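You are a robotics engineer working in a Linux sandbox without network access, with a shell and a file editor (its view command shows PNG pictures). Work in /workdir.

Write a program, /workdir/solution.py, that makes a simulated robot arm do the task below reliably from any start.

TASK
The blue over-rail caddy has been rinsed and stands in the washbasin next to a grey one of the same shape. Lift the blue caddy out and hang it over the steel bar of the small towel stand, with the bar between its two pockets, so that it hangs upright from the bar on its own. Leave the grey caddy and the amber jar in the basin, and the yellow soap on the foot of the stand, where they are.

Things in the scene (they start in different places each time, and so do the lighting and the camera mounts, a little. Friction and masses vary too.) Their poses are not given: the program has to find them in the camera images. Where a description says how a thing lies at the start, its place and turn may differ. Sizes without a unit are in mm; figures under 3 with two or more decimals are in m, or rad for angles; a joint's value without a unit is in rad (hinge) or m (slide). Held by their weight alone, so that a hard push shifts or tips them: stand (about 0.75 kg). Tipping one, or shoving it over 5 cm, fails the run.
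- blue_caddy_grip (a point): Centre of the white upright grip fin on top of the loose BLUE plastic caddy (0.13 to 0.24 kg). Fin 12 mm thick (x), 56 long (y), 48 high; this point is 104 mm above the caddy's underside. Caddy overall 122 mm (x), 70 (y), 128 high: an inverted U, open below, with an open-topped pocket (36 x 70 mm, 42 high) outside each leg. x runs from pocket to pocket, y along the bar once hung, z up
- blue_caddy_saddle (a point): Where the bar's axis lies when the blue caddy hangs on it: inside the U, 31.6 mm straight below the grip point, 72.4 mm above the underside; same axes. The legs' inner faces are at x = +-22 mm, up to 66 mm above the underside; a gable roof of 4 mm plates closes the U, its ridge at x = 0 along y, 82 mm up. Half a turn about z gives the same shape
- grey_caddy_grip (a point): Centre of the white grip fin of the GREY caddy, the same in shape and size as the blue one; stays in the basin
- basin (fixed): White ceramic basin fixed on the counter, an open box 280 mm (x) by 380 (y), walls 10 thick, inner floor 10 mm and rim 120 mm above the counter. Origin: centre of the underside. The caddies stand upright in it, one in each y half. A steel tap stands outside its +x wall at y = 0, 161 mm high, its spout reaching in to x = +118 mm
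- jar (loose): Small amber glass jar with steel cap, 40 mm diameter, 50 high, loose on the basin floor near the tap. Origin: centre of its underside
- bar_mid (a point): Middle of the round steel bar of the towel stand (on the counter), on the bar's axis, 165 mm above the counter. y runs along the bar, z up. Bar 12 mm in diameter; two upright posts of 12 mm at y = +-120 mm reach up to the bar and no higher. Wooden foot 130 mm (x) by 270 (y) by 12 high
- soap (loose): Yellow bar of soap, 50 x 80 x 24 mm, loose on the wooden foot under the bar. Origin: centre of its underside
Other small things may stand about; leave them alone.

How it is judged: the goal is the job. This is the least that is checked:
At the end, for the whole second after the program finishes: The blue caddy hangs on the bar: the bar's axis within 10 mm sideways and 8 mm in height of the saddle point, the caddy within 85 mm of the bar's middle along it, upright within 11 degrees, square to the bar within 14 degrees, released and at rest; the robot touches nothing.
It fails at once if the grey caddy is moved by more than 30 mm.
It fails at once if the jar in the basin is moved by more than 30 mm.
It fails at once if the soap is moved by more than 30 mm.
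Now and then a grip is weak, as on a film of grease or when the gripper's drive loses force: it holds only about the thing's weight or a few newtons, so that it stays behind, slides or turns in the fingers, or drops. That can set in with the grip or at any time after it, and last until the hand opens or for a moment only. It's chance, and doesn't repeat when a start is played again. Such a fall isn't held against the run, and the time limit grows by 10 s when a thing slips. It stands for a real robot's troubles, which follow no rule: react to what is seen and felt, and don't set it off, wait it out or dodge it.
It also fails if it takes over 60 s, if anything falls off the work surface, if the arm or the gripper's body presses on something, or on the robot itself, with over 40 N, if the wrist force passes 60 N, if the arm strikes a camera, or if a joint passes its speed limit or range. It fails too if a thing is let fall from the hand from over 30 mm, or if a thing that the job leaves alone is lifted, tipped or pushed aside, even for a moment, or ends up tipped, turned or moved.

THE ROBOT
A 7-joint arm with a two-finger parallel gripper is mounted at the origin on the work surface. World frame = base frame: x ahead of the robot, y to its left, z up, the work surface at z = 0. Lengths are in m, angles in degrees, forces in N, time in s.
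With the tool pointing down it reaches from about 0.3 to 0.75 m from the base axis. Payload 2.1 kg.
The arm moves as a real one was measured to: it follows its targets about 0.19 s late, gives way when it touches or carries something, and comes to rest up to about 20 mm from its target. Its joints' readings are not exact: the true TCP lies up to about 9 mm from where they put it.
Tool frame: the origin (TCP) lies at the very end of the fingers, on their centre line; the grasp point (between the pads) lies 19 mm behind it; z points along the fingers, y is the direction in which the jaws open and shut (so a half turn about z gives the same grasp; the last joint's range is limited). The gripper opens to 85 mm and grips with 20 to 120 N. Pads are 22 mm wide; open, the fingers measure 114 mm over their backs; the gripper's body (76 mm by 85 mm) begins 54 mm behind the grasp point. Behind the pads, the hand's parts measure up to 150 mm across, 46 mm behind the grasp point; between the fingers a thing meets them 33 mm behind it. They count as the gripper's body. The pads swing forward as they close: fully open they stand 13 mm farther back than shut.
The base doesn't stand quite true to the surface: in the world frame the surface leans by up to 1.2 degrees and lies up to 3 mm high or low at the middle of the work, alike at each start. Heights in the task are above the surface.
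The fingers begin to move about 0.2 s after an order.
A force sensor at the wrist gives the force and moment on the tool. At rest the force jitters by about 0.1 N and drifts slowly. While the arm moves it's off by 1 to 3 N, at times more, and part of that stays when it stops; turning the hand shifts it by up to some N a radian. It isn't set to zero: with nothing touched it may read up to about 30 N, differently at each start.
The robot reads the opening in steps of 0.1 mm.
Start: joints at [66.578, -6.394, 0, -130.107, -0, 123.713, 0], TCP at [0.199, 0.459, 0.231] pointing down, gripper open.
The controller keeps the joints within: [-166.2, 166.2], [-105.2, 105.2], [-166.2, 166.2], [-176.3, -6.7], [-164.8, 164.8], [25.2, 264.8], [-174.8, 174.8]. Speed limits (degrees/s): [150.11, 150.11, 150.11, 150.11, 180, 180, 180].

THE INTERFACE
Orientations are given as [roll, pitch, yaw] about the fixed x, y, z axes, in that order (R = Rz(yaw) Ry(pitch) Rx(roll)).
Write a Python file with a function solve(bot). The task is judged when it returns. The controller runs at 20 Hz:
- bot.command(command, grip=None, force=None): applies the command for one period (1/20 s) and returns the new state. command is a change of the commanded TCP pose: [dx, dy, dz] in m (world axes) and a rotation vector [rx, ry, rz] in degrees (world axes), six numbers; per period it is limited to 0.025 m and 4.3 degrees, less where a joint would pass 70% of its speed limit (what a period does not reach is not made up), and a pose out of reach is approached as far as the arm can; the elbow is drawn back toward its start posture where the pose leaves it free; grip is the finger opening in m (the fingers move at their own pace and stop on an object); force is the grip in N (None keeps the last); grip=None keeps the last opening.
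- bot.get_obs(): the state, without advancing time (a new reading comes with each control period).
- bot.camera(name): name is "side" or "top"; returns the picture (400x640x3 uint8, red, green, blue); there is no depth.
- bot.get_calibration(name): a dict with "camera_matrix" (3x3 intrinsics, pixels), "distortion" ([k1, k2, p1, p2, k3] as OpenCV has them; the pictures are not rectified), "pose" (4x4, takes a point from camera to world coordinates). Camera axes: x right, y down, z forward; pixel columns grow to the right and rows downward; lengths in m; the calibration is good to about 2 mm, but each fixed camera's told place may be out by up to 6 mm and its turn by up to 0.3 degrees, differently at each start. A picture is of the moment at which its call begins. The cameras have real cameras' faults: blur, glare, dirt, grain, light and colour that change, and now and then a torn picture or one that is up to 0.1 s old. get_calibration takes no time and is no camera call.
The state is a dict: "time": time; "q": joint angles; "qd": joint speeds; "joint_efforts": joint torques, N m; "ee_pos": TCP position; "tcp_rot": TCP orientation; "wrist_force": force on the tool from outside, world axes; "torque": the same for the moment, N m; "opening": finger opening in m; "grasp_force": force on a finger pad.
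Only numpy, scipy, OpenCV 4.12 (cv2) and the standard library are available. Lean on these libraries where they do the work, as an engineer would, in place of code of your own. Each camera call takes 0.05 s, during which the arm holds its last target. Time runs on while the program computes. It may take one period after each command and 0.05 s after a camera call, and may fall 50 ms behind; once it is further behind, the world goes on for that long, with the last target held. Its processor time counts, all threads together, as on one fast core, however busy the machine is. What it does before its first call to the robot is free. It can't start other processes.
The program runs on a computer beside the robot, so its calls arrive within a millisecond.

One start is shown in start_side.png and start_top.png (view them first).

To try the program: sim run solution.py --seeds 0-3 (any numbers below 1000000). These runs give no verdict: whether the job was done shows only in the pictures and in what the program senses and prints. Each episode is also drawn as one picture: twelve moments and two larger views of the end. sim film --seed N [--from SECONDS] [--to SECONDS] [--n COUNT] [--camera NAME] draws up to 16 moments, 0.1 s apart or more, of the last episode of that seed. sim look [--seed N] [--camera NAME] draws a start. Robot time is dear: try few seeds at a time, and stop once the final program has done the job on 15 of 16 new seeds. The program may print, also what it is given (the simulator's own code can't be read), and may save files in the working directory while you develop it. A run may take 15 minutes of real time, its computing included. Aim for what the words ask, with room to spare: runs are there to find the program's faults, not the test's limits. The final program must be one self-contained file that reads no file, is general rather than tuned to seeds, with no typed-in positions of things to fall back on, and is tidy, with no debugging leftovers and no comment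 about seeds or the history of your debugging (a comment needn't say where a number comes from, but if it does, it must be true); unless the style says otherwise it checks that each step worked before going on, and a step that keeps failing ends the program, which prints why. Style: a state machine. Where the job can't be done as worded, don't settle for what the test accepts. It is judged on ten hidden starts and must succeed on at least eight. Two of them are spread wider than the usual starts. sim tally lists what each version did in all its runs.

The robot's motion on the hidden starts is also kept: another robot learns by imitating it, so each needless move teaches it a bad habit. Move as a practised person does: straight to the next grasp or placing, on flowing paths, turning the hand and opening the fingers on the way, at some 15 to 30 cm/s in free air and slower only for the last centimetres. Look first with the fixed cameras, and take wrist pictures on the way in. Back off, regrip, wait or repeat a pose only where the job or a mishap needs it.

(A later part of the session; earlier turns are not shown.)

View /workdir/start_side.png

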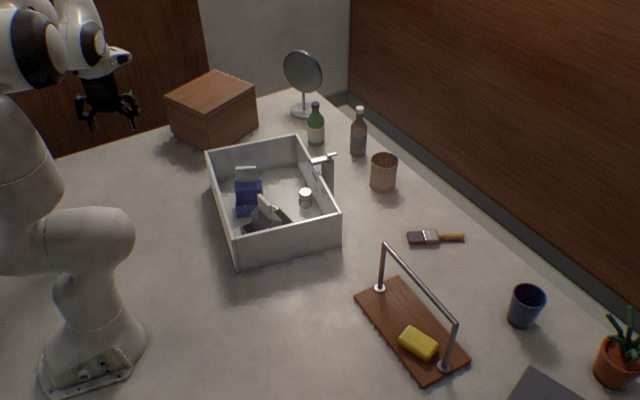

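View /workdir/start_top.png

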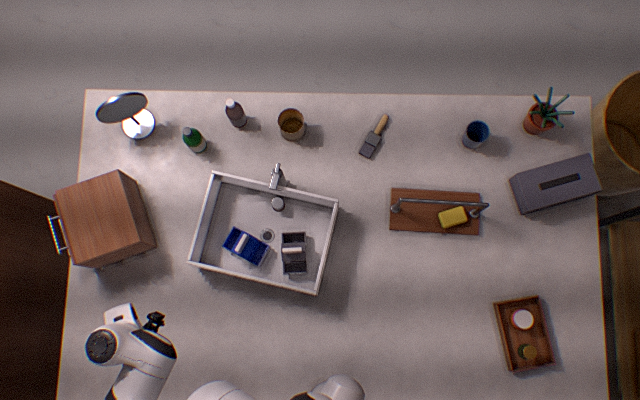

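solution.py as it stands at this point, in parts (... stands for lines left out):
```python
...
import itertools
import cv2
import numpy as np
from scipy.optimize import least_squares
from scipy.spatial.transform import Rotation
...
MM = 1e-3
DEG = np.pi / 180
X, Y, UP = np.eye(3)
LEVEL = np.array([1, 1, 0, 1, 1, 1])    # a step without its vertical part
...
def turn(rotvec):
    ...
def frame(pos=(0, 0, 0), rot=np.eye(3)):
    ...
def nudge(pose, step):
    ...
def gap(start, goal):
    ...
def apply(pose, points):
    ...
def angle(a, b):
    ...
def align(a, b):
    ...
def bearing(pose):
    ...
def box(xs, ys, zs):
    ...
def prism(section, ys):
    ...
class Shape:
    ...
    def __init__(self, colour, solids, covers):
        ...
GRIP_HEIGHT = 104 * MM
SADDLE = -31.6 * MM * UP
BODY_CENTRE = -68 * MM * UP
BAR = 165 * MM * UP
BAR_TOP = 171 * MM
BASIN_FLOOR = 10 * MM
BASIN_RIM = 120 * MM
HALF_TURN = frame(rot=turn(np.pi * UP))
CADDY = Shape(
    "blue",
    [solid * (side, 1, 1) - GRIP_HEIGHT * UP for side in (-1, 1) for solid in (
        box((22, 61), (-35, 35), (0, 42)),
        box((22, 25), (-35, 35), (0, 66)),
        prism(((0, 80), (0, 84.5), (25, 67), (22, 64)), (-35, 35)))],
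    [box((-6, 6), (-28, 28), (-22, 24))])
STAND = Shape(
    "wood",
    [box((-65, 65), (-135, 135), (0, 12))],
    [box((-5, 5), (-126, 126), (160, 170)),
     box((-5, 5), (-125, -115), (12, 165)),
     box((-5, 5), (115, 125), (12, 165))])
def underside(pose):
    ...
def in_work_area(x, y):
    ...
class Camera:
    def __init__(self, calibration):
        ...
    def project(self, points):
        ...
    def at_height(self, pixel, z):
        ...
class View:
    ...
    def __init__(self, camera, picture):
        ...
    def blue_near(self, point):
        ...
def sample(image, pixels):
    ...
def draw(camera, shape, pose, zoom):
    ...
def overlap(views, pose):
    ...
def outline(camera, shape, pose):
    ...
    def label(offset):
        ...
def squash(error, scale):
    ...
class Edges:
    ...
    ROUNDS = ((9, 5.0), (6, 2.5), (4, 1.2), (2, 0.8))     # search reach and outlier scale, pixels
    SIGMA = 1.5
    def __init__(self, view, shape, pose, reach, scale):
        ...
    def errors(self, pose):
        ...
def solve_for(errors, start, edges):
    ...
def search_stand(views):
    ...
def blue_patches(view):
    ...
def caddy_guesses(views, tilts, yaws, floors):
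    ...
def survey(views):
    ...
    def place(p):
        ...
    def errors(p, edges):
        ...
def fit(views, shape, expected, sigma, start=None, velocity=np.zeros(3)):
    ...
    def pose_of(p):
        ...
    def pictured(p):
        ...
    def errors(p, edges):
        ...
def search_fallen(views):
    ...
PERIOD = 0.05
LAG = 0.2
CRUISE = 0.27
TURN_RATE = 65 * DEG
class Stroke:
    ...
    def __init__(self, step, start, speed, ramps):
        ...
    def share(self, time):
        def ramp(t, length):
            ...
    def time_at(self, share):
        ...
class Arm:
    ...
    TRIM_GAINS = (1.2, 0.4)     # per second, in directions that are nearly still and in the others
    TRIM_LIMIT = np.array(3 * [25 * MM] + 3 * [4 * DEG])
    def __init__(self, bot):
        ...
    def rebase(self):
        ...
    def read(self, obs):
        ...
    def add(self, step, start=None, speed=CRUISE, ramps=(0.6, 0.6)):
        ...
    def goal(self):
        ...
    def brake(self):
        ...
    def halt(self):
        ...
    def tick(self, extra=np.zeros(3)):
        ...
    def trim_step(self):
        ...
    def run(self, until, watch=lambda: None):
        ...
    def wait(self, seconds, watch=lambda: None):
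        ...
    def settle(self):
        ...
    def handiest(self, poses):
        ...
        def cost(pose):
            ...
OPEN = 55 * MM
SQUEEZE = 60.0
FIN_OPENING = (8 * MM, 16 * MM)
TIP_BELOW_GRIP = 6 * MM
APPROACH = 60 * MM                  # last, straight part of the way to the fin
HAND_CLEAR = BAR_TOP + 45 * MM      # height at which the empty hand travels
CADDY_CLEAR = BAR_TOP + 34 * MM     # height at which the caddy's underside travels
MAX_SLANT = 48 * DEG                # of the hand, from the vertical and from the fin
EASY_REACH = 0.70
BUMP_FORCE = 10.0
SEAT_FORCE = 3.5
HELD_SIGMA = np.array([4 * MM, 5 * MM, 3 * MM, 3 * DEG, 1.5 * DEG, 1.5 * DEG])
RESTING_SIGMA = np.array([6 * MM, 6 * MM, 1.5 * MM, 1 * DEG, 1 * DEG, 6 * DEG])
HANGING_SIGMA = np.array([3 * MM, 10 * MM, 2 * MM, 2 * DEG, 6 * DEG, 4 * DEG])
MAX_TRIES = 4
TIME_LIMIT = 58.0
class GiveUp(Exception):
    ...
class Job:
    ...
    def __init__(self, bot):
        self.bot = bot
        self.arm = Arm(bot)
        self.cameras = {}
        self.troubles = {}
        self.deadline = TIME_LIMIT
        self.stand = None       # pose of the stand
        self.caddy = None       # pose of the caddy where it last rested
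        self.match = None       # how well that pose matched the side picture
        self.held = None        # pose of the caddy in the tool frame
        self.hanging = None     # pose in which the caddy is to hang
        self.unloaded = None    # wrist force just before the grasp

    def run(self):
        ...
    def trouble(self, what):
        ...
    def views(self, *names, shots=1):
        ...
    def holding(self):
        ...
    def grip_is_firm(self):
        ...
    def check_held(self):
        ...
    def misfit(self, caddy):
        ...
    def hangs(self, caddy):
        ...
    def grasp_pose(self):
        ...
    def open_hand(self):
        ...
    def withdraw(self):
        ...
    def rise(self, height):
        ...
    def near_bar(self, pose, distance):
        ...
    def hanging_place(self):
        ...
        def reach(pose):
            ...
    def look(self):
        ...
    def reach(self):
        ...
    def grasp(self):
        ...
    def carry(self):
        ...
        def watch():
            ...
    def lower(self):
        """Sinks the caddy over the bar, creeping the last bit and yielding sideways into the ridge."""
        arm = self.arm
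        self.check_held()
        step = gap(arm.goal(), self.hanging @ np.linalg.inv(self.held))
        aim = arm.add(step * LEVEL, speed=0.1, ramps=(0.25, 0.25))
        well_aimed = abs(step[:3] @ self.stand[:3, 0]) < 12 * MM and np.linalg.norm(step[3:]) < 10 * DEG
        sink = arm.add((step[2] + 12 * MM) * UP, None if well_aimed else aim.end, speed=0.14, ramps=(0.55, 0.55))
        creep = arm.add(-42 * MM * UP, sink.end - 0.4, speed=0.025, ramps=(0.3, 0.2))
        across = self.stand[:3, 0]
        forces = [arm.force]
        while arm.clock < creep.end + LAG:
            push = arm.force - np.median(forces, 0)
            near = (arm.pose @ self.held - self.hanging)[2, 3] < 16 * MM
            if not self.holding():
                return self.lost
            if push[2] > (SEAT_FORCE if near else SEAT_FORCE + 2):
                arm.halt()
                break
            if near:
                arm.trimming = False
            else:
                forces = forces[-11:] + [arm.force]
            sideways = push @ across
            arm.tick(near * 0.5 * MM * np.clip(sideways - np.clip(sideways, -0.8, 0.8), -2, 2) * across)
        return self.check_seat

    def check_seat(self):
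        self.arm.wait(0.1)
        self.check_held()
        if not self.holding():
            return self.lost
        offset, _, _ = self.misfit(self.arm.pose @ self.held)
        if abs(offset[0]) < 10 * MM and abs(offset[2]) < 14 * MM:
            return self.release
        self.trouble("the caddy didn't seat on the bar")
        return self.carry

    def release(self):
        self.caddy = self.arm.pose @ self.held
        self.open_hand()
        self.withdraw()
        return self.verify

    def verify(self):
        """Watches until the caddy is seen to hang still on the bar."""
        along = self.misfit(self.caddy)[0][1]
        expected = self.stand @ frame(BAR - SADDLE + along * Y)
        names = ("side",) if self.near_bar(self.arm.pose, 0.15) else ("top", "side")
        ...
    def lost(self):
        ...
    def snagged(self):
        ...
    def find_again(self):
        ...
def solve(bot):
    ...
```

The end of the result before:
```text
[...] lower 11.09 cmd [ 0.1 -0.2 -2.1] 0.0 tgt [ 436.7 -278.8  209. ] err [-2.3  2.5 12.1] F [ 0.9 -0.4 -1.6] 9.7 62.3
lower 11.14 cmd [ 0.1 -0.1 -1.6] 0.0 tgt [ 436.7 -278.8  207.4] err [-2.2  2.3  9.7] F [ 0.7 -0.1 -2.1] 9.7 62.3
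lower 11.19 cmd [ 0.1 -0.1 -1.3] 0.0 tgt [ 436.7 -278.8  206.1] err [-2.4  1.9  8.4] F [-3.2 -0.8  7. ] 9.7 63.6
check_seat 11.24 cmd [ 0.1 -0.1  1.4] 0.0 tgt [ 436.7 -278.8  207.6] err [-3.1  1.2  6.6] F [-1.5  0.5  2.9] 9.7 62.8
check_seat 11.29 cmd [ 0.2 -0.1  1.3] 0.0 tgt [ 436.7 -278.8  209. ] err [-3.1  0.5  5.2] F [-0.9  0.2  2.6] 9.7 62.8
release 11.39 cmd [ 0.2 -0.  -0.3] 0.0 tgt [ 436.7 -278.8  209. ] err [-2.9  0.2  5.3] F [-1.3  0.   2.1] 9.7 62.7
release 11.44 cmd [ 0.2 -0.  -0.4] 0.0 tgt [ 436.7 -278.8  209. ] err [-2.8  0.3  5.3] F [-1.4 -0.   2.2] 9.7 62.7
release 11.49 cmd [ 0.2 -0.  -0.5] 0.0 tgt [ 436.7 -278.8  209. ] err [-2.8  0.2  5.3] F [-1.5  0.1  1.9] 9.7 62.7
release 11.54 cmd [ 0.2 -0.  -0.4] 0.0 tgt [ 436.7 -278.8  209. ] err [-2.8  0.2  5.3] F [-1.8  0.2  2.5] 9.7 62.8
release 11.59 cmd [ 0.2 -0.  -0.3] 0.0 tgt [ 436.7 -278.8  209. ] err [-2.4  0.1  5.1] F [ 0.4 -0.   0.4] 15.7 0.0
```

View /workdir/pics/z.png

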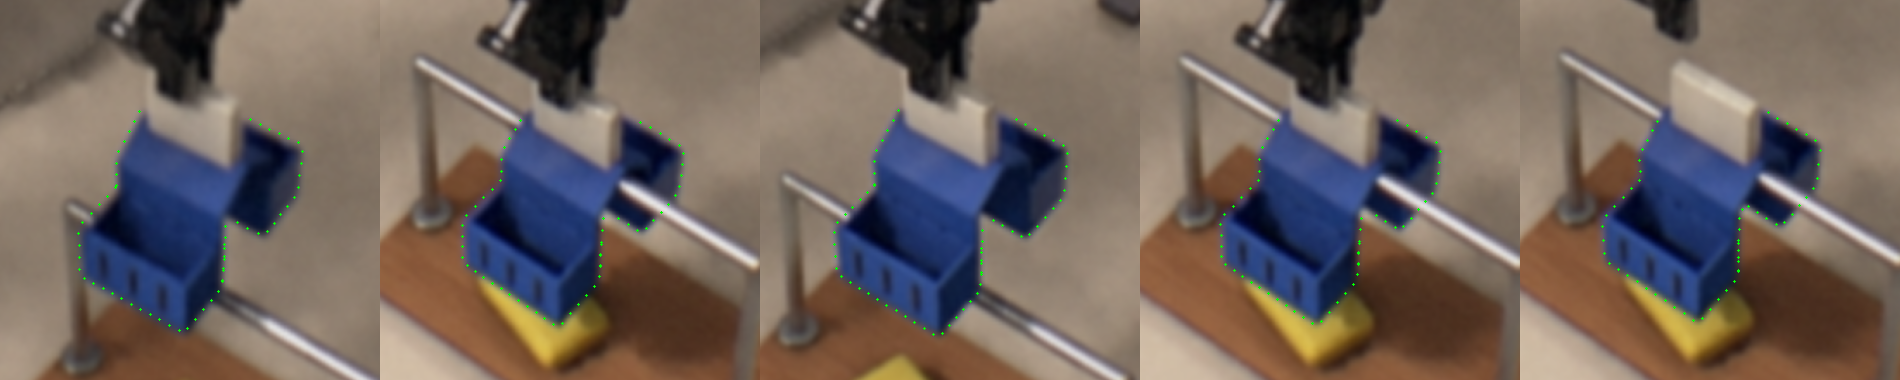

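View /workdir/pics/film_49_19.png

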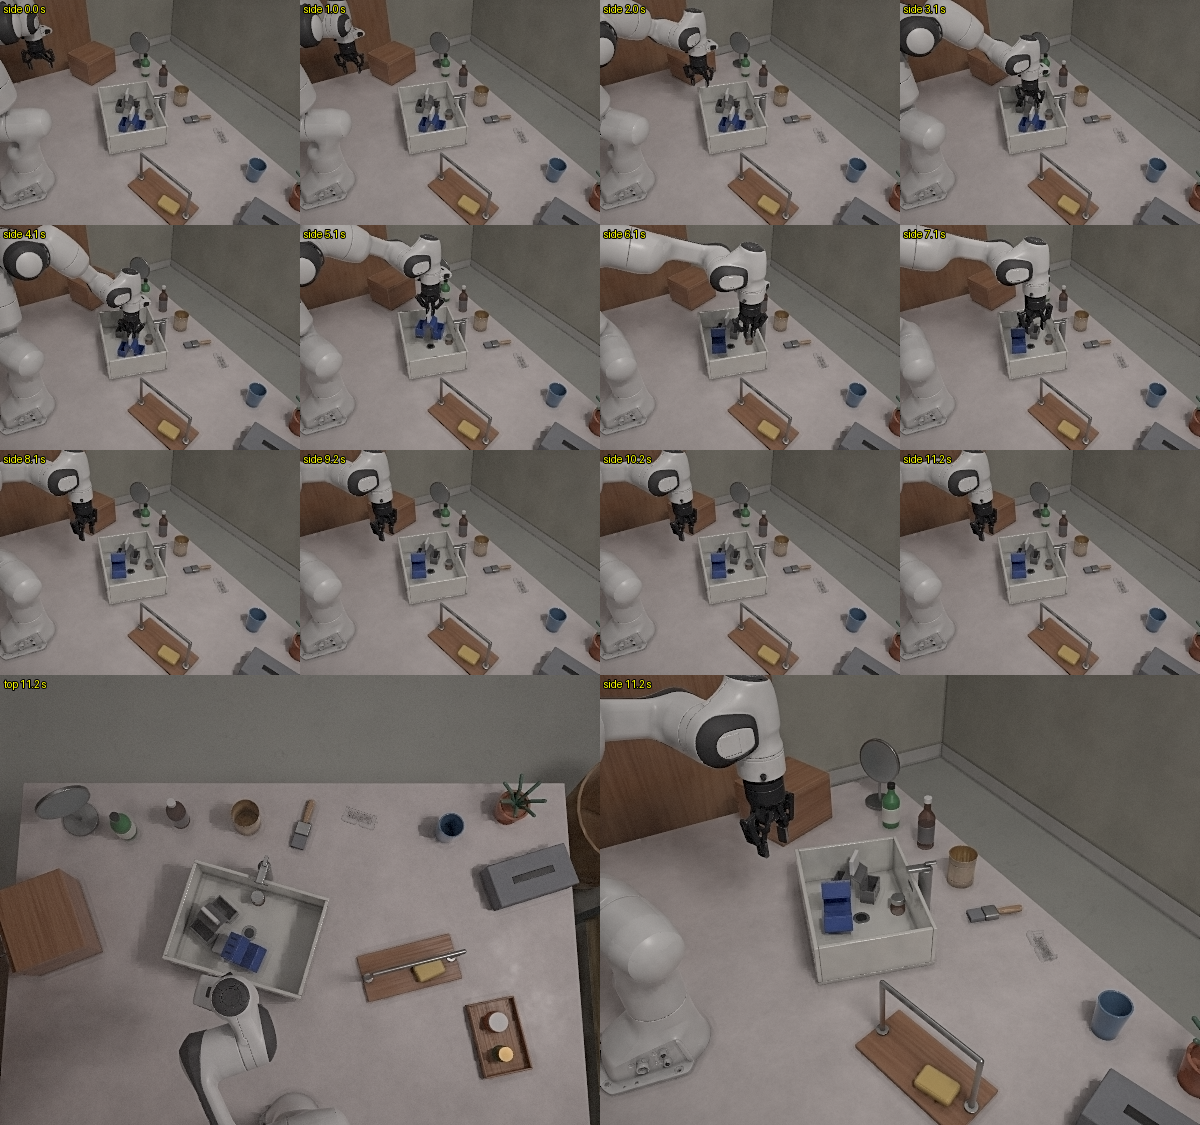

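```bash
cd /workdir; python3 - <<'E'
s=open('solution.py').read()
def between(a,b,new):
    global s
    i=s.index(a); j=s.index(b,i); s=s[:i]+new+s[j:]
def rep(a,b):
    global s
    assert s.count(a)==1,(s.count(a),a); s=s.replace(a,b)
between("    def check_seat","    def release",'''    def check_seat(self):
        """The caddy may be let go if the bar is high up in its U and is felt to bear it."""
        arm = self.arm
        arm.wait(0.1)
        self.check_held()
        if not self.holding():
            return self.lost
        (aside, _, height), _, _ = self.misfit(arm.pose @ self.held)
        if height > 6 * MM and (arm.force - self.loaded)[2] < SEAT_FORCE / 3:
            self.trouble("the caddy stopped before the bar bore it")
            return self.lower
        if abs(aside) < 14 * MM and -14 * MM < height < 25 * MM:
            return self.release
        self.trouble("the caddy didn't seat on the bar")
        return self.carry

''')
rep('''            push = arm.force - np.median(forces, 0)
''','''            self.loaded = np.median(forces, 0)
            push = arm.force - self.loaded
''')
rep('''just before the grasp
''','''just before the grasp
        self.loaded = None      # wrist force with the caddy hanging free in the hand
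''')
rep('''        sink = arm.add((step[2] + 12 * MM) * UP, None if well_aimed else aim.end, speed=0.14, ramps=(0.55, 0.55))
''','''        sink = arm.add(min(step[2] + 12 * MM, 0) * UP, arm.clock if well_aimed else aim.end,
                       speed=0.14, ramps=(0.55, 0.55))
''')
rep('''            sideways = push @ across
            arm.tick(near * 0.5 * MM * np.clip(sideways - np.clip(sideways, -0.8, 0.8), -2, 2) * across)
''','''            sideways = push @ across if near else 0.0
            arm.tick(np.sign(sideways) * np.interp(abs(sideways), (0.8, 2.8), (0, 1 * MM)) * across)
''')
open('solution.py','w').write(s)
E
sed -n '/^# -* motion/,$p' solution.py; awk 'length>118' solution.py
```

```text
# --------------------------------------------------------------------- motion

PERIOD = 0.05
LAG = 0.2
CRUISE = 0.27
TURN_RATE = 65 * DEG


class Stroke:
    """A step (shift and rotation vector) whose speed ramps up, stays level and ramps down."""

    def __init__(self, step, start, speed, ramps):
        self.step, self.start, self.ramps = step, start, ramps
        level = max(np.linalg.norm(step[:3]) / speed, np.linalg.norm(step[3:]) / TURN_RATE)
        self.span = max(level, sum(ramps) / 2)
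        self.end = start + self.span + sum(ramps) / 2
        self.sent = 0.0

    def share(self, time):
        def ramp(t, length):
            s = np.clip(t / length, 0, 1)
            return length * (s / 2 - np.sin(np.pi * s) / (2 * np.pi)) + max(t - length, 0)

        up, down = self.ramps
        return (ramp(time - self.start, up) - ramp(time - self.end + down, down)) / self.span

    def time_at(self, share):
        times = np.linspace(self.start, self.end, 40)
        return np.interp(share, [self.share(t) for t in times], times)


class Arm:
    """Plays strokes on the robot, and trims away the arm's sag while it moves freely."""

    TRIM_GAINS = (1.2, 0.4)     # per second, in directions that are nearly still and in the others
    TRIM_LIMIT = np.array(3 * [25 * MM] + 3 * [4 * DEG])

    def __init__(self, bot):
        self.bot = bot
        self.read(bot.get_obs())
        self.velocity = np.zeros(3)
        self.strokes = []
        self.clock = 0.0
        self.grip = self.squeeze = None
        self.rebase()

    def rebase(self):
        """Takes the pose in which the arm has come to rest as its target."""
        self.target = self.pose
        self.history = [self.target] * 6
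        self.trim = np.zeros(6)
        self.trimming = True

    def read(self, obs):
        self.obs = obs
        self.pose = frame(obs["ee_pos"], Rotation.from_euler("xyz", obs["tcp_rot"], degrees=True).as_matrix())
        self.force = np.array(obs["wrist_force"])

    def add(self, step, start=None, speed=CRUISE, ramps=(0.6, 0.6)):
        step = np.pad(step, (0, 6 - len(step)))
        stroke = Stroke(step, self.clock if start is None else max(start, self.clock), speed, ramps)
        self.strokes.append(stroke)
        return stroke

    def goal(self):
        """Where the strokes under way will end."""
        pose = self.target
        for stroke in self.strokes:
            pose = nudge(pose, stroke.step * (1 - stroke.sent))
        return pose

    def brake(self):
        """Drops the strokes under way and ramps the speed down."""
        ramp = 0.3
        rate = gap(self.history[-2], self.history[-1]) / PERIOD
        stroke = Stroke(rate * ramp, self.clock - ramp, np.inf, (ramp, ramp))
        stroke.sent = stroke.share(self.clock)
        self.strokes = [stroke]

    def halt(self):
        """Stops at once, taking back the part of the path that the arm is still behind."""
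        self.strokes = []
        self.add(gap(self.target, self.history[-3]), speed=0.5, ramps=(PERIOD, PERIOD))

    def tick(self, extra=np.zeros(3)):
        self.clock += PERIOD
        step = np.append(extra, np.zeros(3))
        for stroke in self.strokes:
            share = stroke.share(self.clock)
            step += stroke.step * (share - stroke.sent)
            stroke.sent = share
        self.strokes = [stroke for stroke in self.strokes if stroke.end > self.clock]
        self.target = nudge(self.target, step)
        step += self.trim_step()
        self.history = self.history[1:] + [self.target]
        before, time = self.pose, self.obs["time"]
        self.read(self.bot.command([*step[:3], *step[3:] / DEG], self.grip, self.squeeze))
        self.velocity = (self.pose - before)[:3, 3] / (self.obs["time"] - time)

    def trim_step(self):
        """Integrates the error against the target of LAG ago."""
        if not self.trimming:
            return np.zeros(6)
        rate = gap(self.history[0], self.target) / (len(self.history) * PERIOD)
        across, vertical, turning = np.linalg.norm(rate[:2]), abs(rate[2]), np.linalg.norm(rate[3:])
        still = np.array(2 * [across < 0.04] + [vertical < 0.04] + 3 * [turning < 0.15 and across < 0.1])
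        error = gap(self.pose, self.history[-1 - round(LAG / PERIOD)])
        before = self.trim
        self.trim = np.clip(before + np.where(still, *self.TRIM_GAINS) * error * PERIOD,
                            -self.TRIM_LIMIT, self.TRIM_LIMIT)
        return self.trim - before

    def run(self, until, watch=lambda: None):
        """Moves on until a time on the arm's clock, or until watch() reports something."""
        while self.clock < until - 1e-6:
            self.tick()
            event = watch()
            if event:
                return event
        return None

    def wait(self, seconds, watch=lambda: None):
        return self.run(self.clock + seconds, watch)

    def settle(self):
        self.run(max([self.clock] + [stroke.end for stroke in self.strokes]) + LAG)

    def handiest(self, poses):
        """Of equivalent tool poses, the one that needs the least turning within the last joint's range."""
        def cost(pose):
            rotation = gap(self.target, pose)[3:]
            change = bearing(pose) - bearing(self.target) - rotation[2]
            beyond = abs(self.obs["q"][6] * DEG + change) - 150 * DEG
            return np.linalg.norm(rotation) + abs(change) + 100 * max(beyond, 0)

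        return min(poses, key=cost)


# -------------------------------------------------------------------- the job

OPEN = 55 * MM
SQUEEZE = 60.0
FIN_OPENING = (8 * MM, 16 * MM)
TIP_BELOW_GRIP = 6 * MM
APPROACH = 60 * MM                  # last, straight part of the way to the fin
HAND_CLEAR = BAR_TOP + 45 * MM      # height at which the empty hand travels
CADDY_CLEAR = BAR_TOP + 34 * MM     # height at which the caddy's underside travels
MAX_SLANT = 48 * DEG                # of the hand, from the vertical and from the fin
EASY_REACH = 0.70
BUMP_FORCE = 10.0
SEAT_FORCE = 3.5
HELD_SIGMA = np.array([4 * MM, 5 * MM, 3 * MM, 3 * DEG, 1.5 * DEG, 1.5 * DEG])
RESTING_SIGMA = np.array([6 * MM, 6 * MM, 1.5 * MM, 1 * DEG, 1 * DEG, 6 * DEG])
HANGING_SIGMA = np.array([3 * MM, 10 * MM, 2 * MM, 2 * DEG, 6 * DEG, 4 * DEG])
MAX_TRIES = 4
TIME_LIMIT = 58.0


class GiveUp(Exception):
    pass


class Job:
    """Each state is a method that checks its own result and returns the next state."""

    def __init__(self, bot):
        self.bot = bot
        self.arm = Arm(bot)
        self.cameras = {}
        self.troubles = {}
        self.deadline = TIME_LIMIT
        self.stand = None       # pose of the stand
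        self.caddy = None       # pose of the caddy where it last rested
        self.match = None       # how well that pose matched the side picture
        self.held = None        # pose of the caddy in the tool frame
        self.hanging = None     # pose in which the caddy is to hang
        self.unloaded = None    # wrist force just before the grasp
        self.loaded = None      # wrist force with the caddy hanging free in the hand

    def run(self):
        state = self.look
        try:
            while state:
                if self.arm.obs["time"] > self.deadline:
                    raise GiveUp("out of time")
                state = state()
            print("Done: the blue caddy hangs on the bar.")
        except GiveUp as reason:
            self.arm.brake()
            self.arm.settle()
            print(f"Giving up: {reason}.")

    # Helpers

    def trouble(self, what):
        self.troubles[what] = self.troubles.get(what, 0) + 1
        if self.troubles[what] >= MAX_TRIES:
            raise GiveUp(f"{what}, {MAX_TRIES} times")
        print(f"{self.arm.obs['time']:.1f} s: {what}")

    def views(self, *names, shots=1):
        return [View(self.cameras[name], np.mean([self.bot.camera(name) for _ in range(shots)], 0))
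                for name in names]

    def holding(self):
        return FIN_OPENING[0] < self.arm.obs["opening"] < FIN_OPENING[1]

    def grip_is_firm(self):
        return self.arm.obs["grasp_force"] > SQUEEZE / 4

    def check_held(self):
        """Corrects the caddy's pose in the hand from a side picture."""
        tool, velocity = self.arm.pose, self.arm.velocity
        views = self.views("side")
        expected = tool @ self.held
        slips = [expected @ frame(-slid * MM * UP, turn(turned * DEG * X))
                 for slid in (0, -10, 10, 20, 30) for turned in (0, -15, 15, -30, 30)]
        start = max(slips, key=lambda pose: overlap(views, pose) + 0.08 * (pose is slips[0]))
        pose, support = fit(views, CADDY, expected, HELD_SIGMA, start, velocity)
        if support > 0.5:
            self.held = np.linalg.inv(tool) @ pose

    def misfit(self, caddy):
        """The saddle's offset from the bar's middle, and the caddy's lean and skew, in the stand's frame."""
        local = np.linalg.inv(self.stand) @ caddy
        return apply(local, SADDLE) - BAR, angle(local[:3, 2], UP), np.arcsin(abs(local[0, 1]))

    def hangs(self, caddy):
        offset, lean, skew = self.misfit(caddy)
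        return np.all(np.abs(offset) < np.array([8, 70, 7]) * MM) and lean < 8 * DEG and skew < 11 * DEG

    def grasp_pose(self):
        """The tool on the fin, jaws across it, as nearly upright as the caddy's attitude allows."""
        _, up_y, up_z = self.caddy[2, :3]
        slant = np.clip(np.arctan2(-up_y, up_z), -MAX_SLANT, MAX_SLANT)
        jaws = frame(-TIP_BELOW_GRIP * UP, np.column_stack([Y, X, -UP]))
        pose = self.caddy @ frame(rot=turn(slant * X)) @ jaws
        if angle(pose[:3, 2], -UP) > MAX_SLANT:
            raise GiveUp("the caddy lies so that the hand can't get at its fin")
        return self.arm.handiest([pose, pose @ HALF_TURN])

    def open_hand(self):
        self.arm.grip = OPEN
        if not self.arm.wait(1.5, lambda: self.arm.obs["opening"] > OPEN / 2):
            raise GiveUp("the hand doesn't open")

    def withdraw(self):
        self.arm.trimming = True
        self.arm.add(-0.07 * self.arm.target[:3, 2], speed=0.2, ramps=(0.35, 0.45))
        self.arm.settle()

    def rise(self, height):
        """Raises the hand if it is below the height; returns the time from which it may move sideways."""
        short = height - self.arm.goal()[2, 3]
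        return self.arm.add(short * UP).time_at(0.7) if short > 5 * MM else self.arm.clock

    def near_bar(self, pose, distance):
        return np.linalg.norm((pose - self.stand)[:2, 3]) < distance

    def hanging_place(self):
        """The middle of the bar, or a little nearer to the robot if that is a long reach."""
        def reach(pose):
            return max(np.linalg.norm(pose[:2, 3]), EASY_REACH)

        return min((self.stand @ frame(BAR - SADDLE + along * MM * Y) for along in (0, -20, 20, -40, 40)), key=reach)

    # States

    def look(self):
        self.cameras = {name: Camera(self.bot.get_calibration(name)) for name in ("top", "side")}
        views = self.views("top", "side", shots=2)
        poses = survey(views)
        if poses is None:
            self.trouble("the caddy and the stand weren't both seen")
            return self.look
        self.stand, self.caddy = poses
        self.match = overlap(views[1:], self.caddy)
        return self.reach

    def reach(self):
        """Sweeps over to the caddy and down around its fin, opening and turning the hand on the way."""
        arm = self.arm
        arm.grip, arm.trimming = OPEN, True
        grasp = self.grasp_pose()
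        above = grasp @ frame(-APPROACH * UP)
        step = gap(arm.goal(), above) * LEVEL
        if np.linalg.norm(step[:3]) < 0.04 and np.linalg.norm(step[3:]) < 25 * DEG:
            over = arm.add(step, ramps=(0.3, 0.3))
        else:
            over = arm.add(step, self.rise(max(HAND_CLEAR, above[2, 3])))
        speed = 0.2 if angle(self.caddy[:3, 2], UP) < 15 * DEG else 0.08    # a slanted hand may meet a wall
        sink = arm.add(gap(arm.goal(), above)[:3], over.end - 0.55, speed, ramps=(0.45, 0.3))
        final = arm.add(APPROACH * grasp[:3, 2], sink.end - 0.3, speed, ramps=(0.3, 0.6))
        arm.run(sink.start)
        free = arm.force
        if arm.run(final.end + 0.1, lambda: np.linalg.norm(arm.force - free) > BUMP_FORCE):
            arm.halt()
            self.trouble("the hand met something on its way to the fin")
        elif np.linalg.norm(gap(arm.pose, grasp)[:3]) > 15 * MM:
            self.trouble("the hand didn't get to the fin")
        else:
            return self.grasp
        self.withdraw()
        return self.find_again

    def grasp(self):
        arm = self.arm
        arm.grip, arm.squeeze = 0.0, SQUEEZE
        self.unloaded = arm.force
        arm.wait(0.25)
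        arm.trimming = False
        arm.wait(0.9, lambda: self.grip_is_firm() or arm.obs["opening"] < FIN_OPENING[0])
        if not self.holding():
            self.trouble("the fingers missed the fin")
            self.open_hand()
            self.withdraw()
            return self.find_again
        # The closing jaws have squared and centred the fin between them.
        held = np.linalg.inv(arm.pose) @ self.caddy
        normal = Y * np.sign(held[1, 0])
        self.held = frame(held[:3, 3] * (1, 0, 1), align(held[:3, 0], normal) @ held[:3, :3])
        if not self.grip_is_firm():
            self.trouble("the grip was weak")
            self.open_hand()
            return self.grasp
        return self.carry

    def carry(self):
        """Lifts the caddy clear of the rim and swings it over the bar, turning it on the way."""
        arm = self.arm
        arm.trimming = True
        hanging = self.hanging_place()
        tool = arm.handiest([pose @ np.linalg.inv(self.held) for pose in (hanging, hanging @ HALF_TURN)])
        self.hanging = tool @ self.held
        low = underside(arm.target @ self.held)
        height = max(tool[2, 3] + CADDY_CLEAR - underside(self.hanging), arm.target[2, 3] + CADDY_CLEAR - low)
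        lift = arm.add((height - arm.goal()[2, 3]) * UP, speed=0.25, ramps=(0.5, 0.5))
        obstacle = BAR_TOP if self.near_bar(arm.target, 0.2) else BASIN_RIM
        clear = lift.time_at((obstacle - 10 * MM - low) / max(lift.step[2], MM))
        over = arm.add(gap(arm.goal(), tool) * LEVEL, clear, ramps=(0.6, 0.7))

        def watch():
            if not self.holding():
                return self.lost
            if np.linalg.norm(arm.force - self.unloaded) > 2 * BUMP_FORCE:
                return self.snagged

        return arm.run(max(over.end - 0.3, lift.end), watch) or self.lower

    def lower(self):
        """Sinks the caddy over the bar, creeping the last bit and yielding sideways into the ridge."""
        arm = self.arm
        self.check_held()
        step = gap(arm.goal(), self.hanging @ np.linalg.inv(self.held))
        aim = arm.add(step * LEVEL, speed=0.1, ramps=(0.25, 0.25))
        well_aimed = abs(step[:3] @ self.stand[:3, 0]) < 12 * MM and np.linalg.norm(step[3:]) < 10 * DEG
        sink = arm.add(min(step[2] + 12 * MM, 0) * UP, arm.clock if well_aimed else aim.end,
                       speed=0.14, ramps=(0.55, 0.55))
        creep = arm.add(-42 * MM * UP, sink.end - 0.4, speed=0.025, ramps=(0.3, 0.2))
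        across = self.stand[:3, 0]
        forces = [arm.force]
        while arm.clock < creep.end + LAG:
            self.loaded = np.median(forces, 0)
            push = arm.force - self.loaded
            near = (arm.pose @ self.held - self.hanging)[2, 3] < 16 * MM
            if not self.holding():
                return self.lost
            if push[2] > (SEAT_FORCE if near else SEAT_FORCE + 2):
                arm.halt()
                break
            if near:
                arm.trimming = False
            else:
                forces = forces[-11:] + [arm.force]
            sideways = push @ across if near else 0.0
            arm.tick(np.sign(sideways) * np.interp(abs(sideways), (0.8, 2.8), (0, 1 * MM)) * across)
        return self.check_seat

    def check_seat(self):
        """The caddy may be let go if the bar is high up in its U and is felt to bear it."""
        arm = self.arm
        arm.wait(0.1)
        self.check_held()
        if not self.holding():
            return self.lost
        (aside, _, height), _, _ = self.misfit(arm.pose @ self.held)
        if height > 6 * MM and (arm.force - self.loaded)[2] < SEAT_FORCE / 3:
            self.trouble("the caddy stopped before the bar bore it")
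            return self.lower
        if abs(aside) < 14 * MM and -14 * MM < height < 25 * MM:
            return self.release
        self.trouble("the caddy didn't seat on the bar")
        return self.carry

    def release(self):
        self.caddy = self.arm.pose @ self.held
        self.open_hand()
        self.withdraw()
        return self.verify

    def verify(self):
        """Watches until the caddy is seen to hang still on the bar."""
        along = self.misfit(self.caddy)[0][1]
        expected = self.stand @ frame(BAR - SADDLE + along * Y)
        names = ("side",) if self.near_bar(self.arm.pose, 0.15) else ("top", "side")
        before, doubts = None, 0
        for _ in range(30):
            pose, support = fit(self.views(*names), CADDY, expected, HANGING_SIGMA)
            good = support > 0.45 and self.hangs(pose)
            if good and before is not None and np.linalg.norm(gap(before, pose)[3:]) < 1.5 * DEG:
                return None
            before, doubts = (pose, 0) if good else (None, doubts + 1)
            if doubts == 6:
                break
            self.arm.wait(0.1)
        self.trouble("the caddy wasn't seen to hang properly")
        return self.find_again

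    def lost(self):
        """The fin has slipped out of the fingers: stops, and looks whether the caddy stayed behind."""
        arm = self.arm
        self.deadline = TIME_LIMIT + 10
        self.trouble("the caddy slipped from the fingers")
        arm.grip = OPEN
        if self.near_bar(arm.pose, 0.05) and arm.velocity[2] < 0.02:
            arm.halt()
            self.caddy = arm.pose @ self.held
            self.rise((self.hanging @ np.linalg.inv(self.held))[2, 3] + 0.07)
            arm.settle()
            return self.verify
        arm.brake()
        arm.settle()
        views = self.views("side")
        pose, _ = fit(views, CADDY, self.caddy, RESTING_SIGMA)
        if overlap(views, pose) > 0.85 * self.match and np.linalg.norm(gap(self.caddy, pose)[:3]) < 20 * MM:
            self.caddy = pose
            return self.reach
        return self.find_again

    def snagged(self):
        self.arm.halt()
        self.trouble("the caddy caught on something")
        self.arm.settle()
        self.check_held()
        return self.carry if self.holding() else self.lost

    def find_again(self):
        """Swings the hand out of both cameras' way and finds the caddy, and the stand it may have struck."""
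        arm = self.arm
        arm.rebase()
        arm.grip = OPEN
        start = self.rise(HAND_CLEAR + 0.03)
        here = arm.goal()
        swing = min(bearing(here) + 0.7, 1.25) - bearing(here)
        aside = frame(0.33 * turn(bearing(here) * UP) @ X + here[2, 3] * UP, align(here[:3, 2], -UP) @ here[:3, :3])
        arm.add(gap(here, frame(rot=turn(swing * UP)) @ aside), start)
        arm.settle()
        views = self.views("top", "side", shots=2)
        stand, support = fit(views, STAND, self.stand, RESTING_SIGMA)
        if support > 0.6:
            self.stand = stand
        pose = search_fallen(views)
        if pose is None:
            self.trouble("the caddy wasn't found")
            return self.find_again
        self.caddy, self.match = pose, overlap(views[1:], pose)
        return self.verify if self.hangs(pose) else self.reach


def solve(bot):
    Job(bot).run()
```

```bash
cd /workdir; python3 - <<'E'
s=open('solution.py').read()
def rep(a,b):
    global s
    assert s.count(a)==1,(s.count(a),a); s=s.replace(a,b)
rep("FIN_OPENING = (8 * MM, 16 * MM)","FIN_OPENING = (6 * MM, 16 * MM)     # what the opening reads with the fin between the pads")
rep("EASY_REACH = 0.70","EASY_REACH = 0.70                   # distance from the base beyond which the arm is nearly stretched")
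rep("SEAT_FORCE = 3.5\n","SEAT_FORCE = 3.5                    # upward push that says the bar has taken the caddy's weight\n")
rep("LAG = 0.2\n","LAG = 0.2       # by which the arm follows its targets\n")
rep('''"""Each state is a method that checks its own result and returns the next state."""''','''"""Each state is a method that checks its own result and returns the next state.

    Usual course: look, reach, grasp, carry, lower, check_seat, release, verify.
    After a mishap: lost, snagged, find_again.
    """''')
open('solution.py','w').write(s)
E
sim run solution.py --seeds 1000-1007 | sed 's/(forces smoothed.*limit)//' | grep -v printed:
```

```text
seed 1000: ran (11.12 s, 0.12 s of it while the program computed)
  peaks : {'wrist_N': 5.72, 'joint_speed': 0.34}
    Done: the blue caddy hangs on the bar.
seed 1001: ran (13.14 s, 0.14 s of it while the program computed)
  peaks : {'wrist_N': 5.47, 'joint_speed': 0.28}
    Done: the blue caddy hangs on the bar.
seed 1002: ran (11.77 s, 0.12 s of it while the program computed)
  peaks : {'wrist_N': 5.07, 'joint_speed': 0.21}
    Done: the blue caddy hangs on the bar.
seed 1003: ran (14.44 s, 0.14 s of it while the program computed)
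  peaks : {'wrist_N': 6.88, 'joint_speed': 0.33}
    Done: the blue caddy hangs on the bar.
seed 1004: ran (12.21 s, 0.11 s of it while the program computed)
  peaks : {'wrist_N': 5.56, 'joint_speed': 0.24}
    Done: the blue caddy hangs on the bar.
seed 1005: ran (12.5 s, 0.15 s of it while the program computed)
  peaks : {'wrist_N': 5.92, 'joint_speed': 0.22}
    Done: the blue caddy hangs on the bar.
seed 1006: ran (11.92 s, 0.12 s of it while the program computed)
  peaks : {'wrist_N': 5.75, 'joint_speed': 0.31}
    Done: the blue caddy hangs on the bar.
seed 1007: ran (11.58 s, 0.13 s of it while the program computed)
  peaks : {'wrist_N': 5.39, 'joint_speed': 0.25}
    Done: the blue caddy hangs on the bar.
seed 1000 drawn, picture: /workdir/pics/film_57_1000.png
seed 1001 drawn, picture: /workdir/pics/film_57_1001.png
seed 1002 drawn, picture: /workdir/pics/film_57_1002.png
seed 1003 drawn, picture: /workdir/pics/film_57_1003.png
seed 1004 drawn, picture: /workdir/pics/film_57_1004.png
seed 1005 drawn, picture: /workdir/pics/film_57_1005.png
seed 1006 drawn, picture: /workdir/pics/film_57_1006.png
seed 1007 drawn, picture: /workdir/pics/film_57_1007.png
8 run
```

```bash
cd /workdir; sim run solution.py --seeds 1008-1015 | sed 's/(forces smoothed.*limit)//' | grep -v -e printed: -e drawn; sim tally | tail -3
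python3 - <<'E'
import cv2,glob,numpy as np
T=[]
for s in range(1000,1016):
    im=cv2.imread(glob.glob('/workdir/pics/film_*_%d.png'%s)[-1])[675:,600:][50:450,130:600].copy()
    cv2.putText(im,str(s),(5,20),0,.7,(0,255,255),2); T.append(im)
cv2.imwrite('/workdir/pics/z.png',np.vstack([np.hstack(T[i:i+4]) for i in range(0,16,4)]))
E
```

View /workdir/pics/z.png

```text
seed 1008: ran (11.54 s, 0.14 s of it while the program computed)
  peaks : {'wrist_N': 6.65, 'joint_speed': 0.25}
    Done: the blue caddy hangs on the bar.
seed 1009: ran (13.63 s, 0.13 s of it while the program computed)
  peaks : {'wrist_N': 5.75, 'joint_speed': 0.27}
    Done: the blue caddy hangs on the bar.
seed 1010: ran (12.15 s, 0.15 s of it while the program computed)
  peaks : {'wrist_N': 4.44, 'joint_speed': 0.36}
    Done: the blue caddy hangs on the bar.
seed 1011: ran (11.47 s, 0.17 s of it while the program computed)
  peaks : {'wrist_N': 3.88, 'joint_speed': 0.22}
    Done: the blue caddy hangs on the bar.
seed 1012: ran (13.13 s, 0.13 s of it while the program computed)
  peaks : {'wrist_N': 5.01, 'joint_speed': 0.28}
    Done: the blue caddy hangs on the bar.
seed 1013: ran (12.74 s, 0.14 s of it while the program computed)
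  peaks : {'wrist_N': 3.75, 'joint_speed': 0.27}
    Done: the blue caddy hangs on the bar.
seed 1014: ran (11.47 s, 0.12 s of it while the program computed)
  peaks : {'wrist_N': 3.96, 'joint_speed': 0.28}
    Done: the blue caddy hangs on the bar.
seed 1015: ran (11.52 s, 0.12 s of it while the program computed)
  peaks : {'wrist_N': 4.92, 'joint_speed': 0.25}
    Done: the blue caddy hangs on the bar.
8 run
version 6, dev/run.py: 5 runs, on seeds 15-17,20-21; peak wrist force 16 N, highest fall 163 mm, largest shift of a thing to be left alone 12 mm
version 7, dev/run.py: 3 runs, on seeds 18-19,23; peak wrist force 8 N, highest fall 78 mm, largest shift of a thing to be left alone 11 mm
version 8, solution.py as it stands: 16 runs, on seeds 1000-1015; peak wrist force 7 N, highest fall 0 mm, largest shift of a thing to be left alone 0 mm
```

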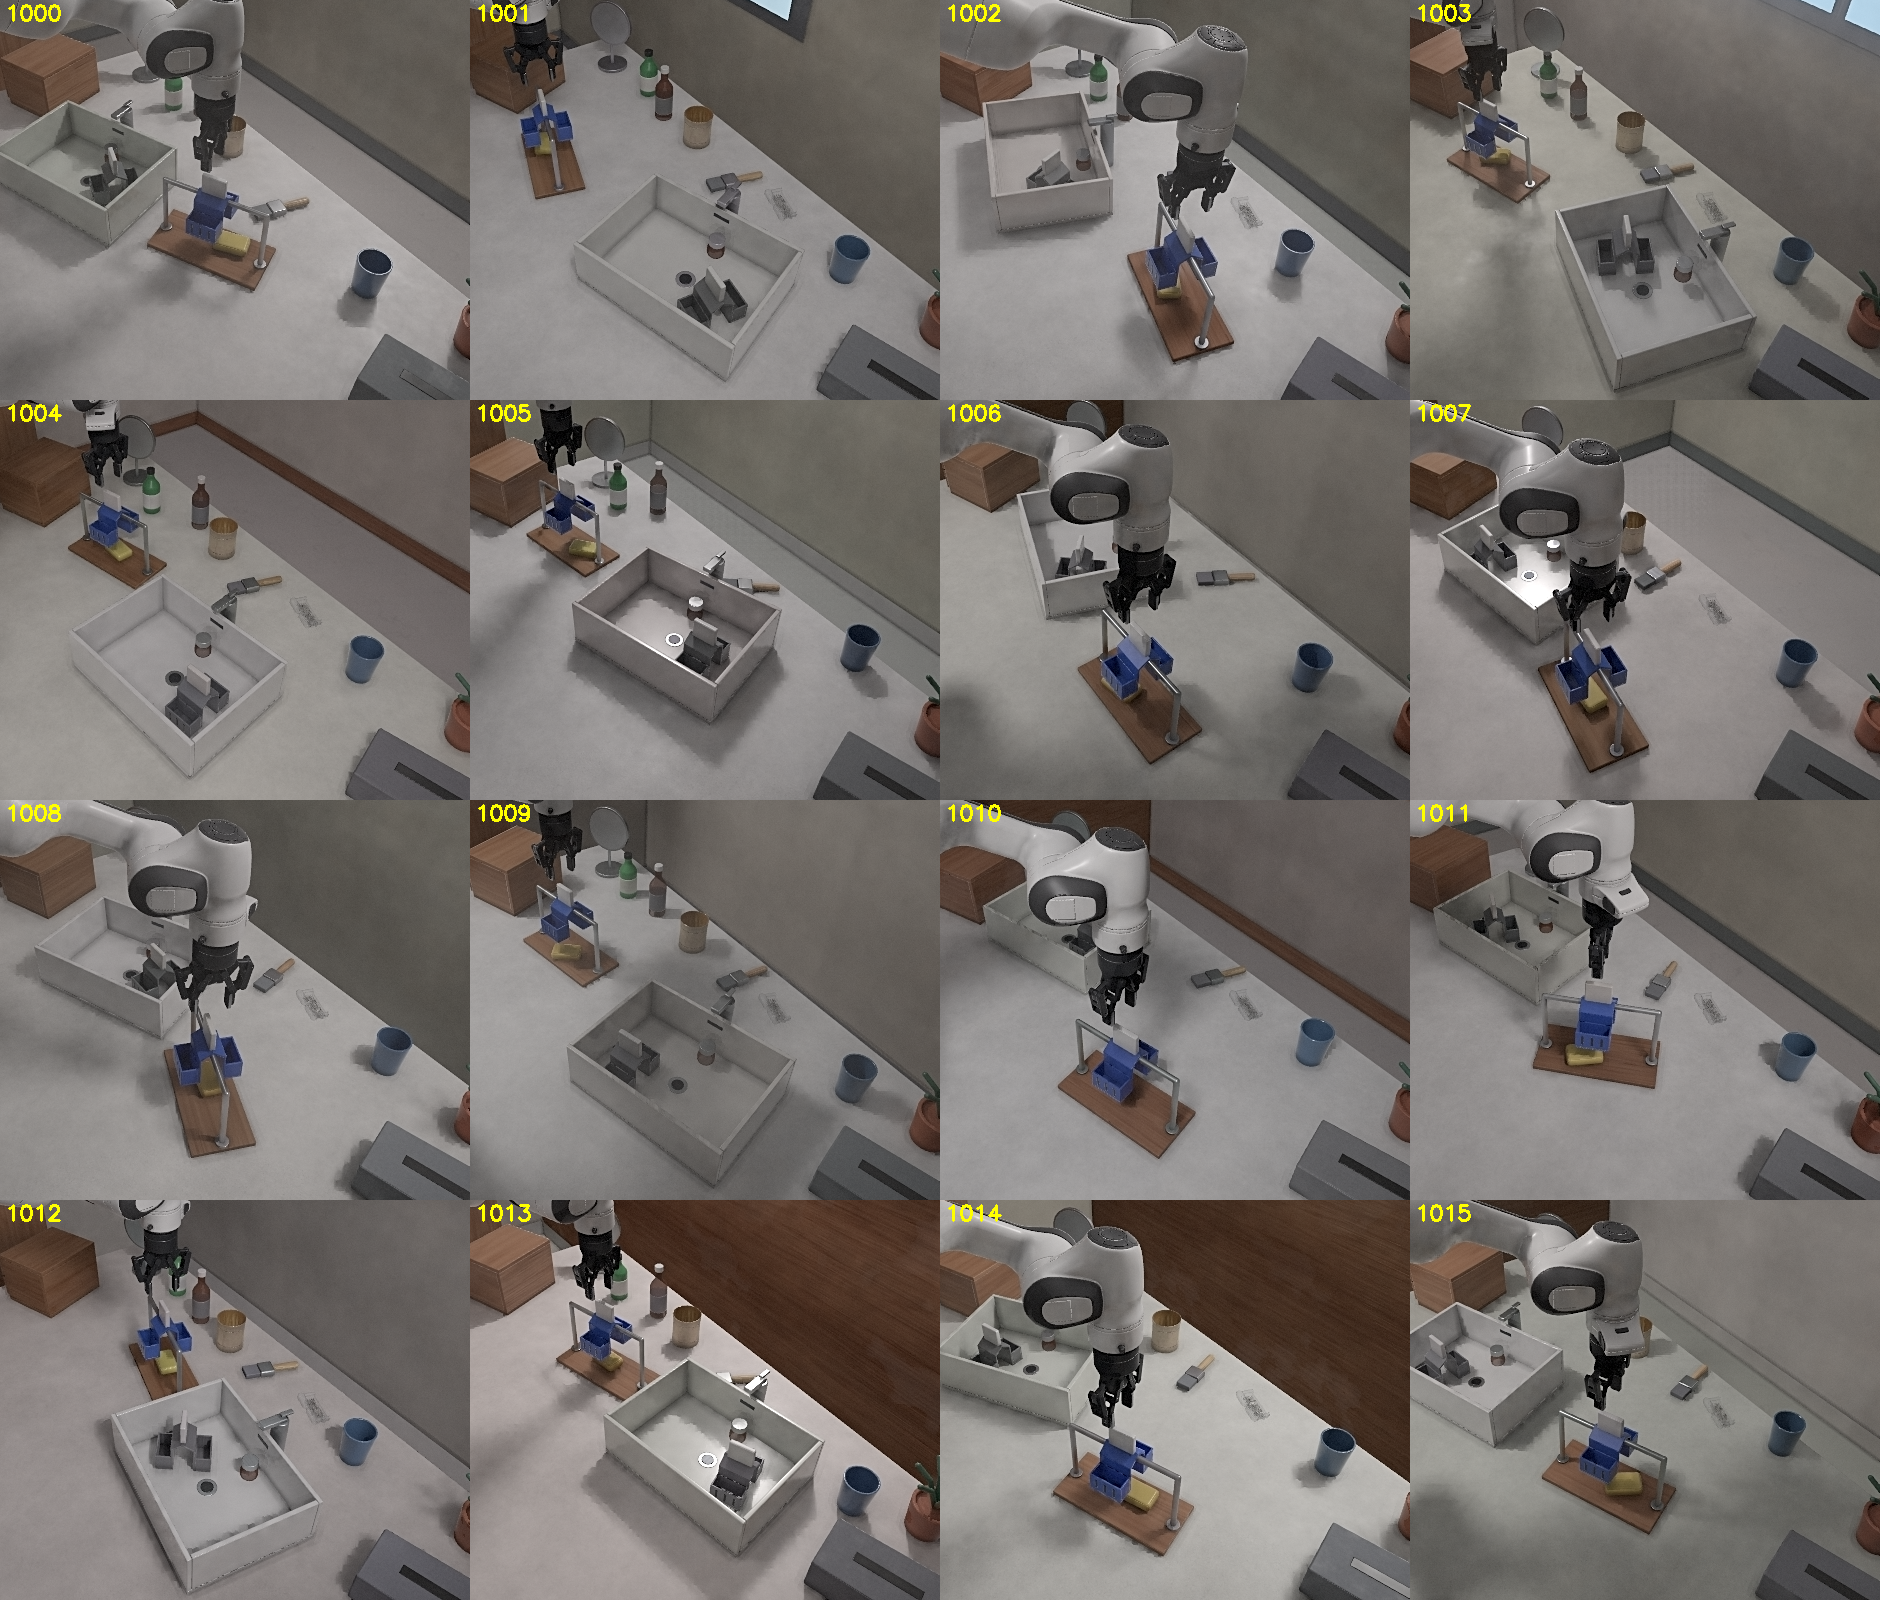

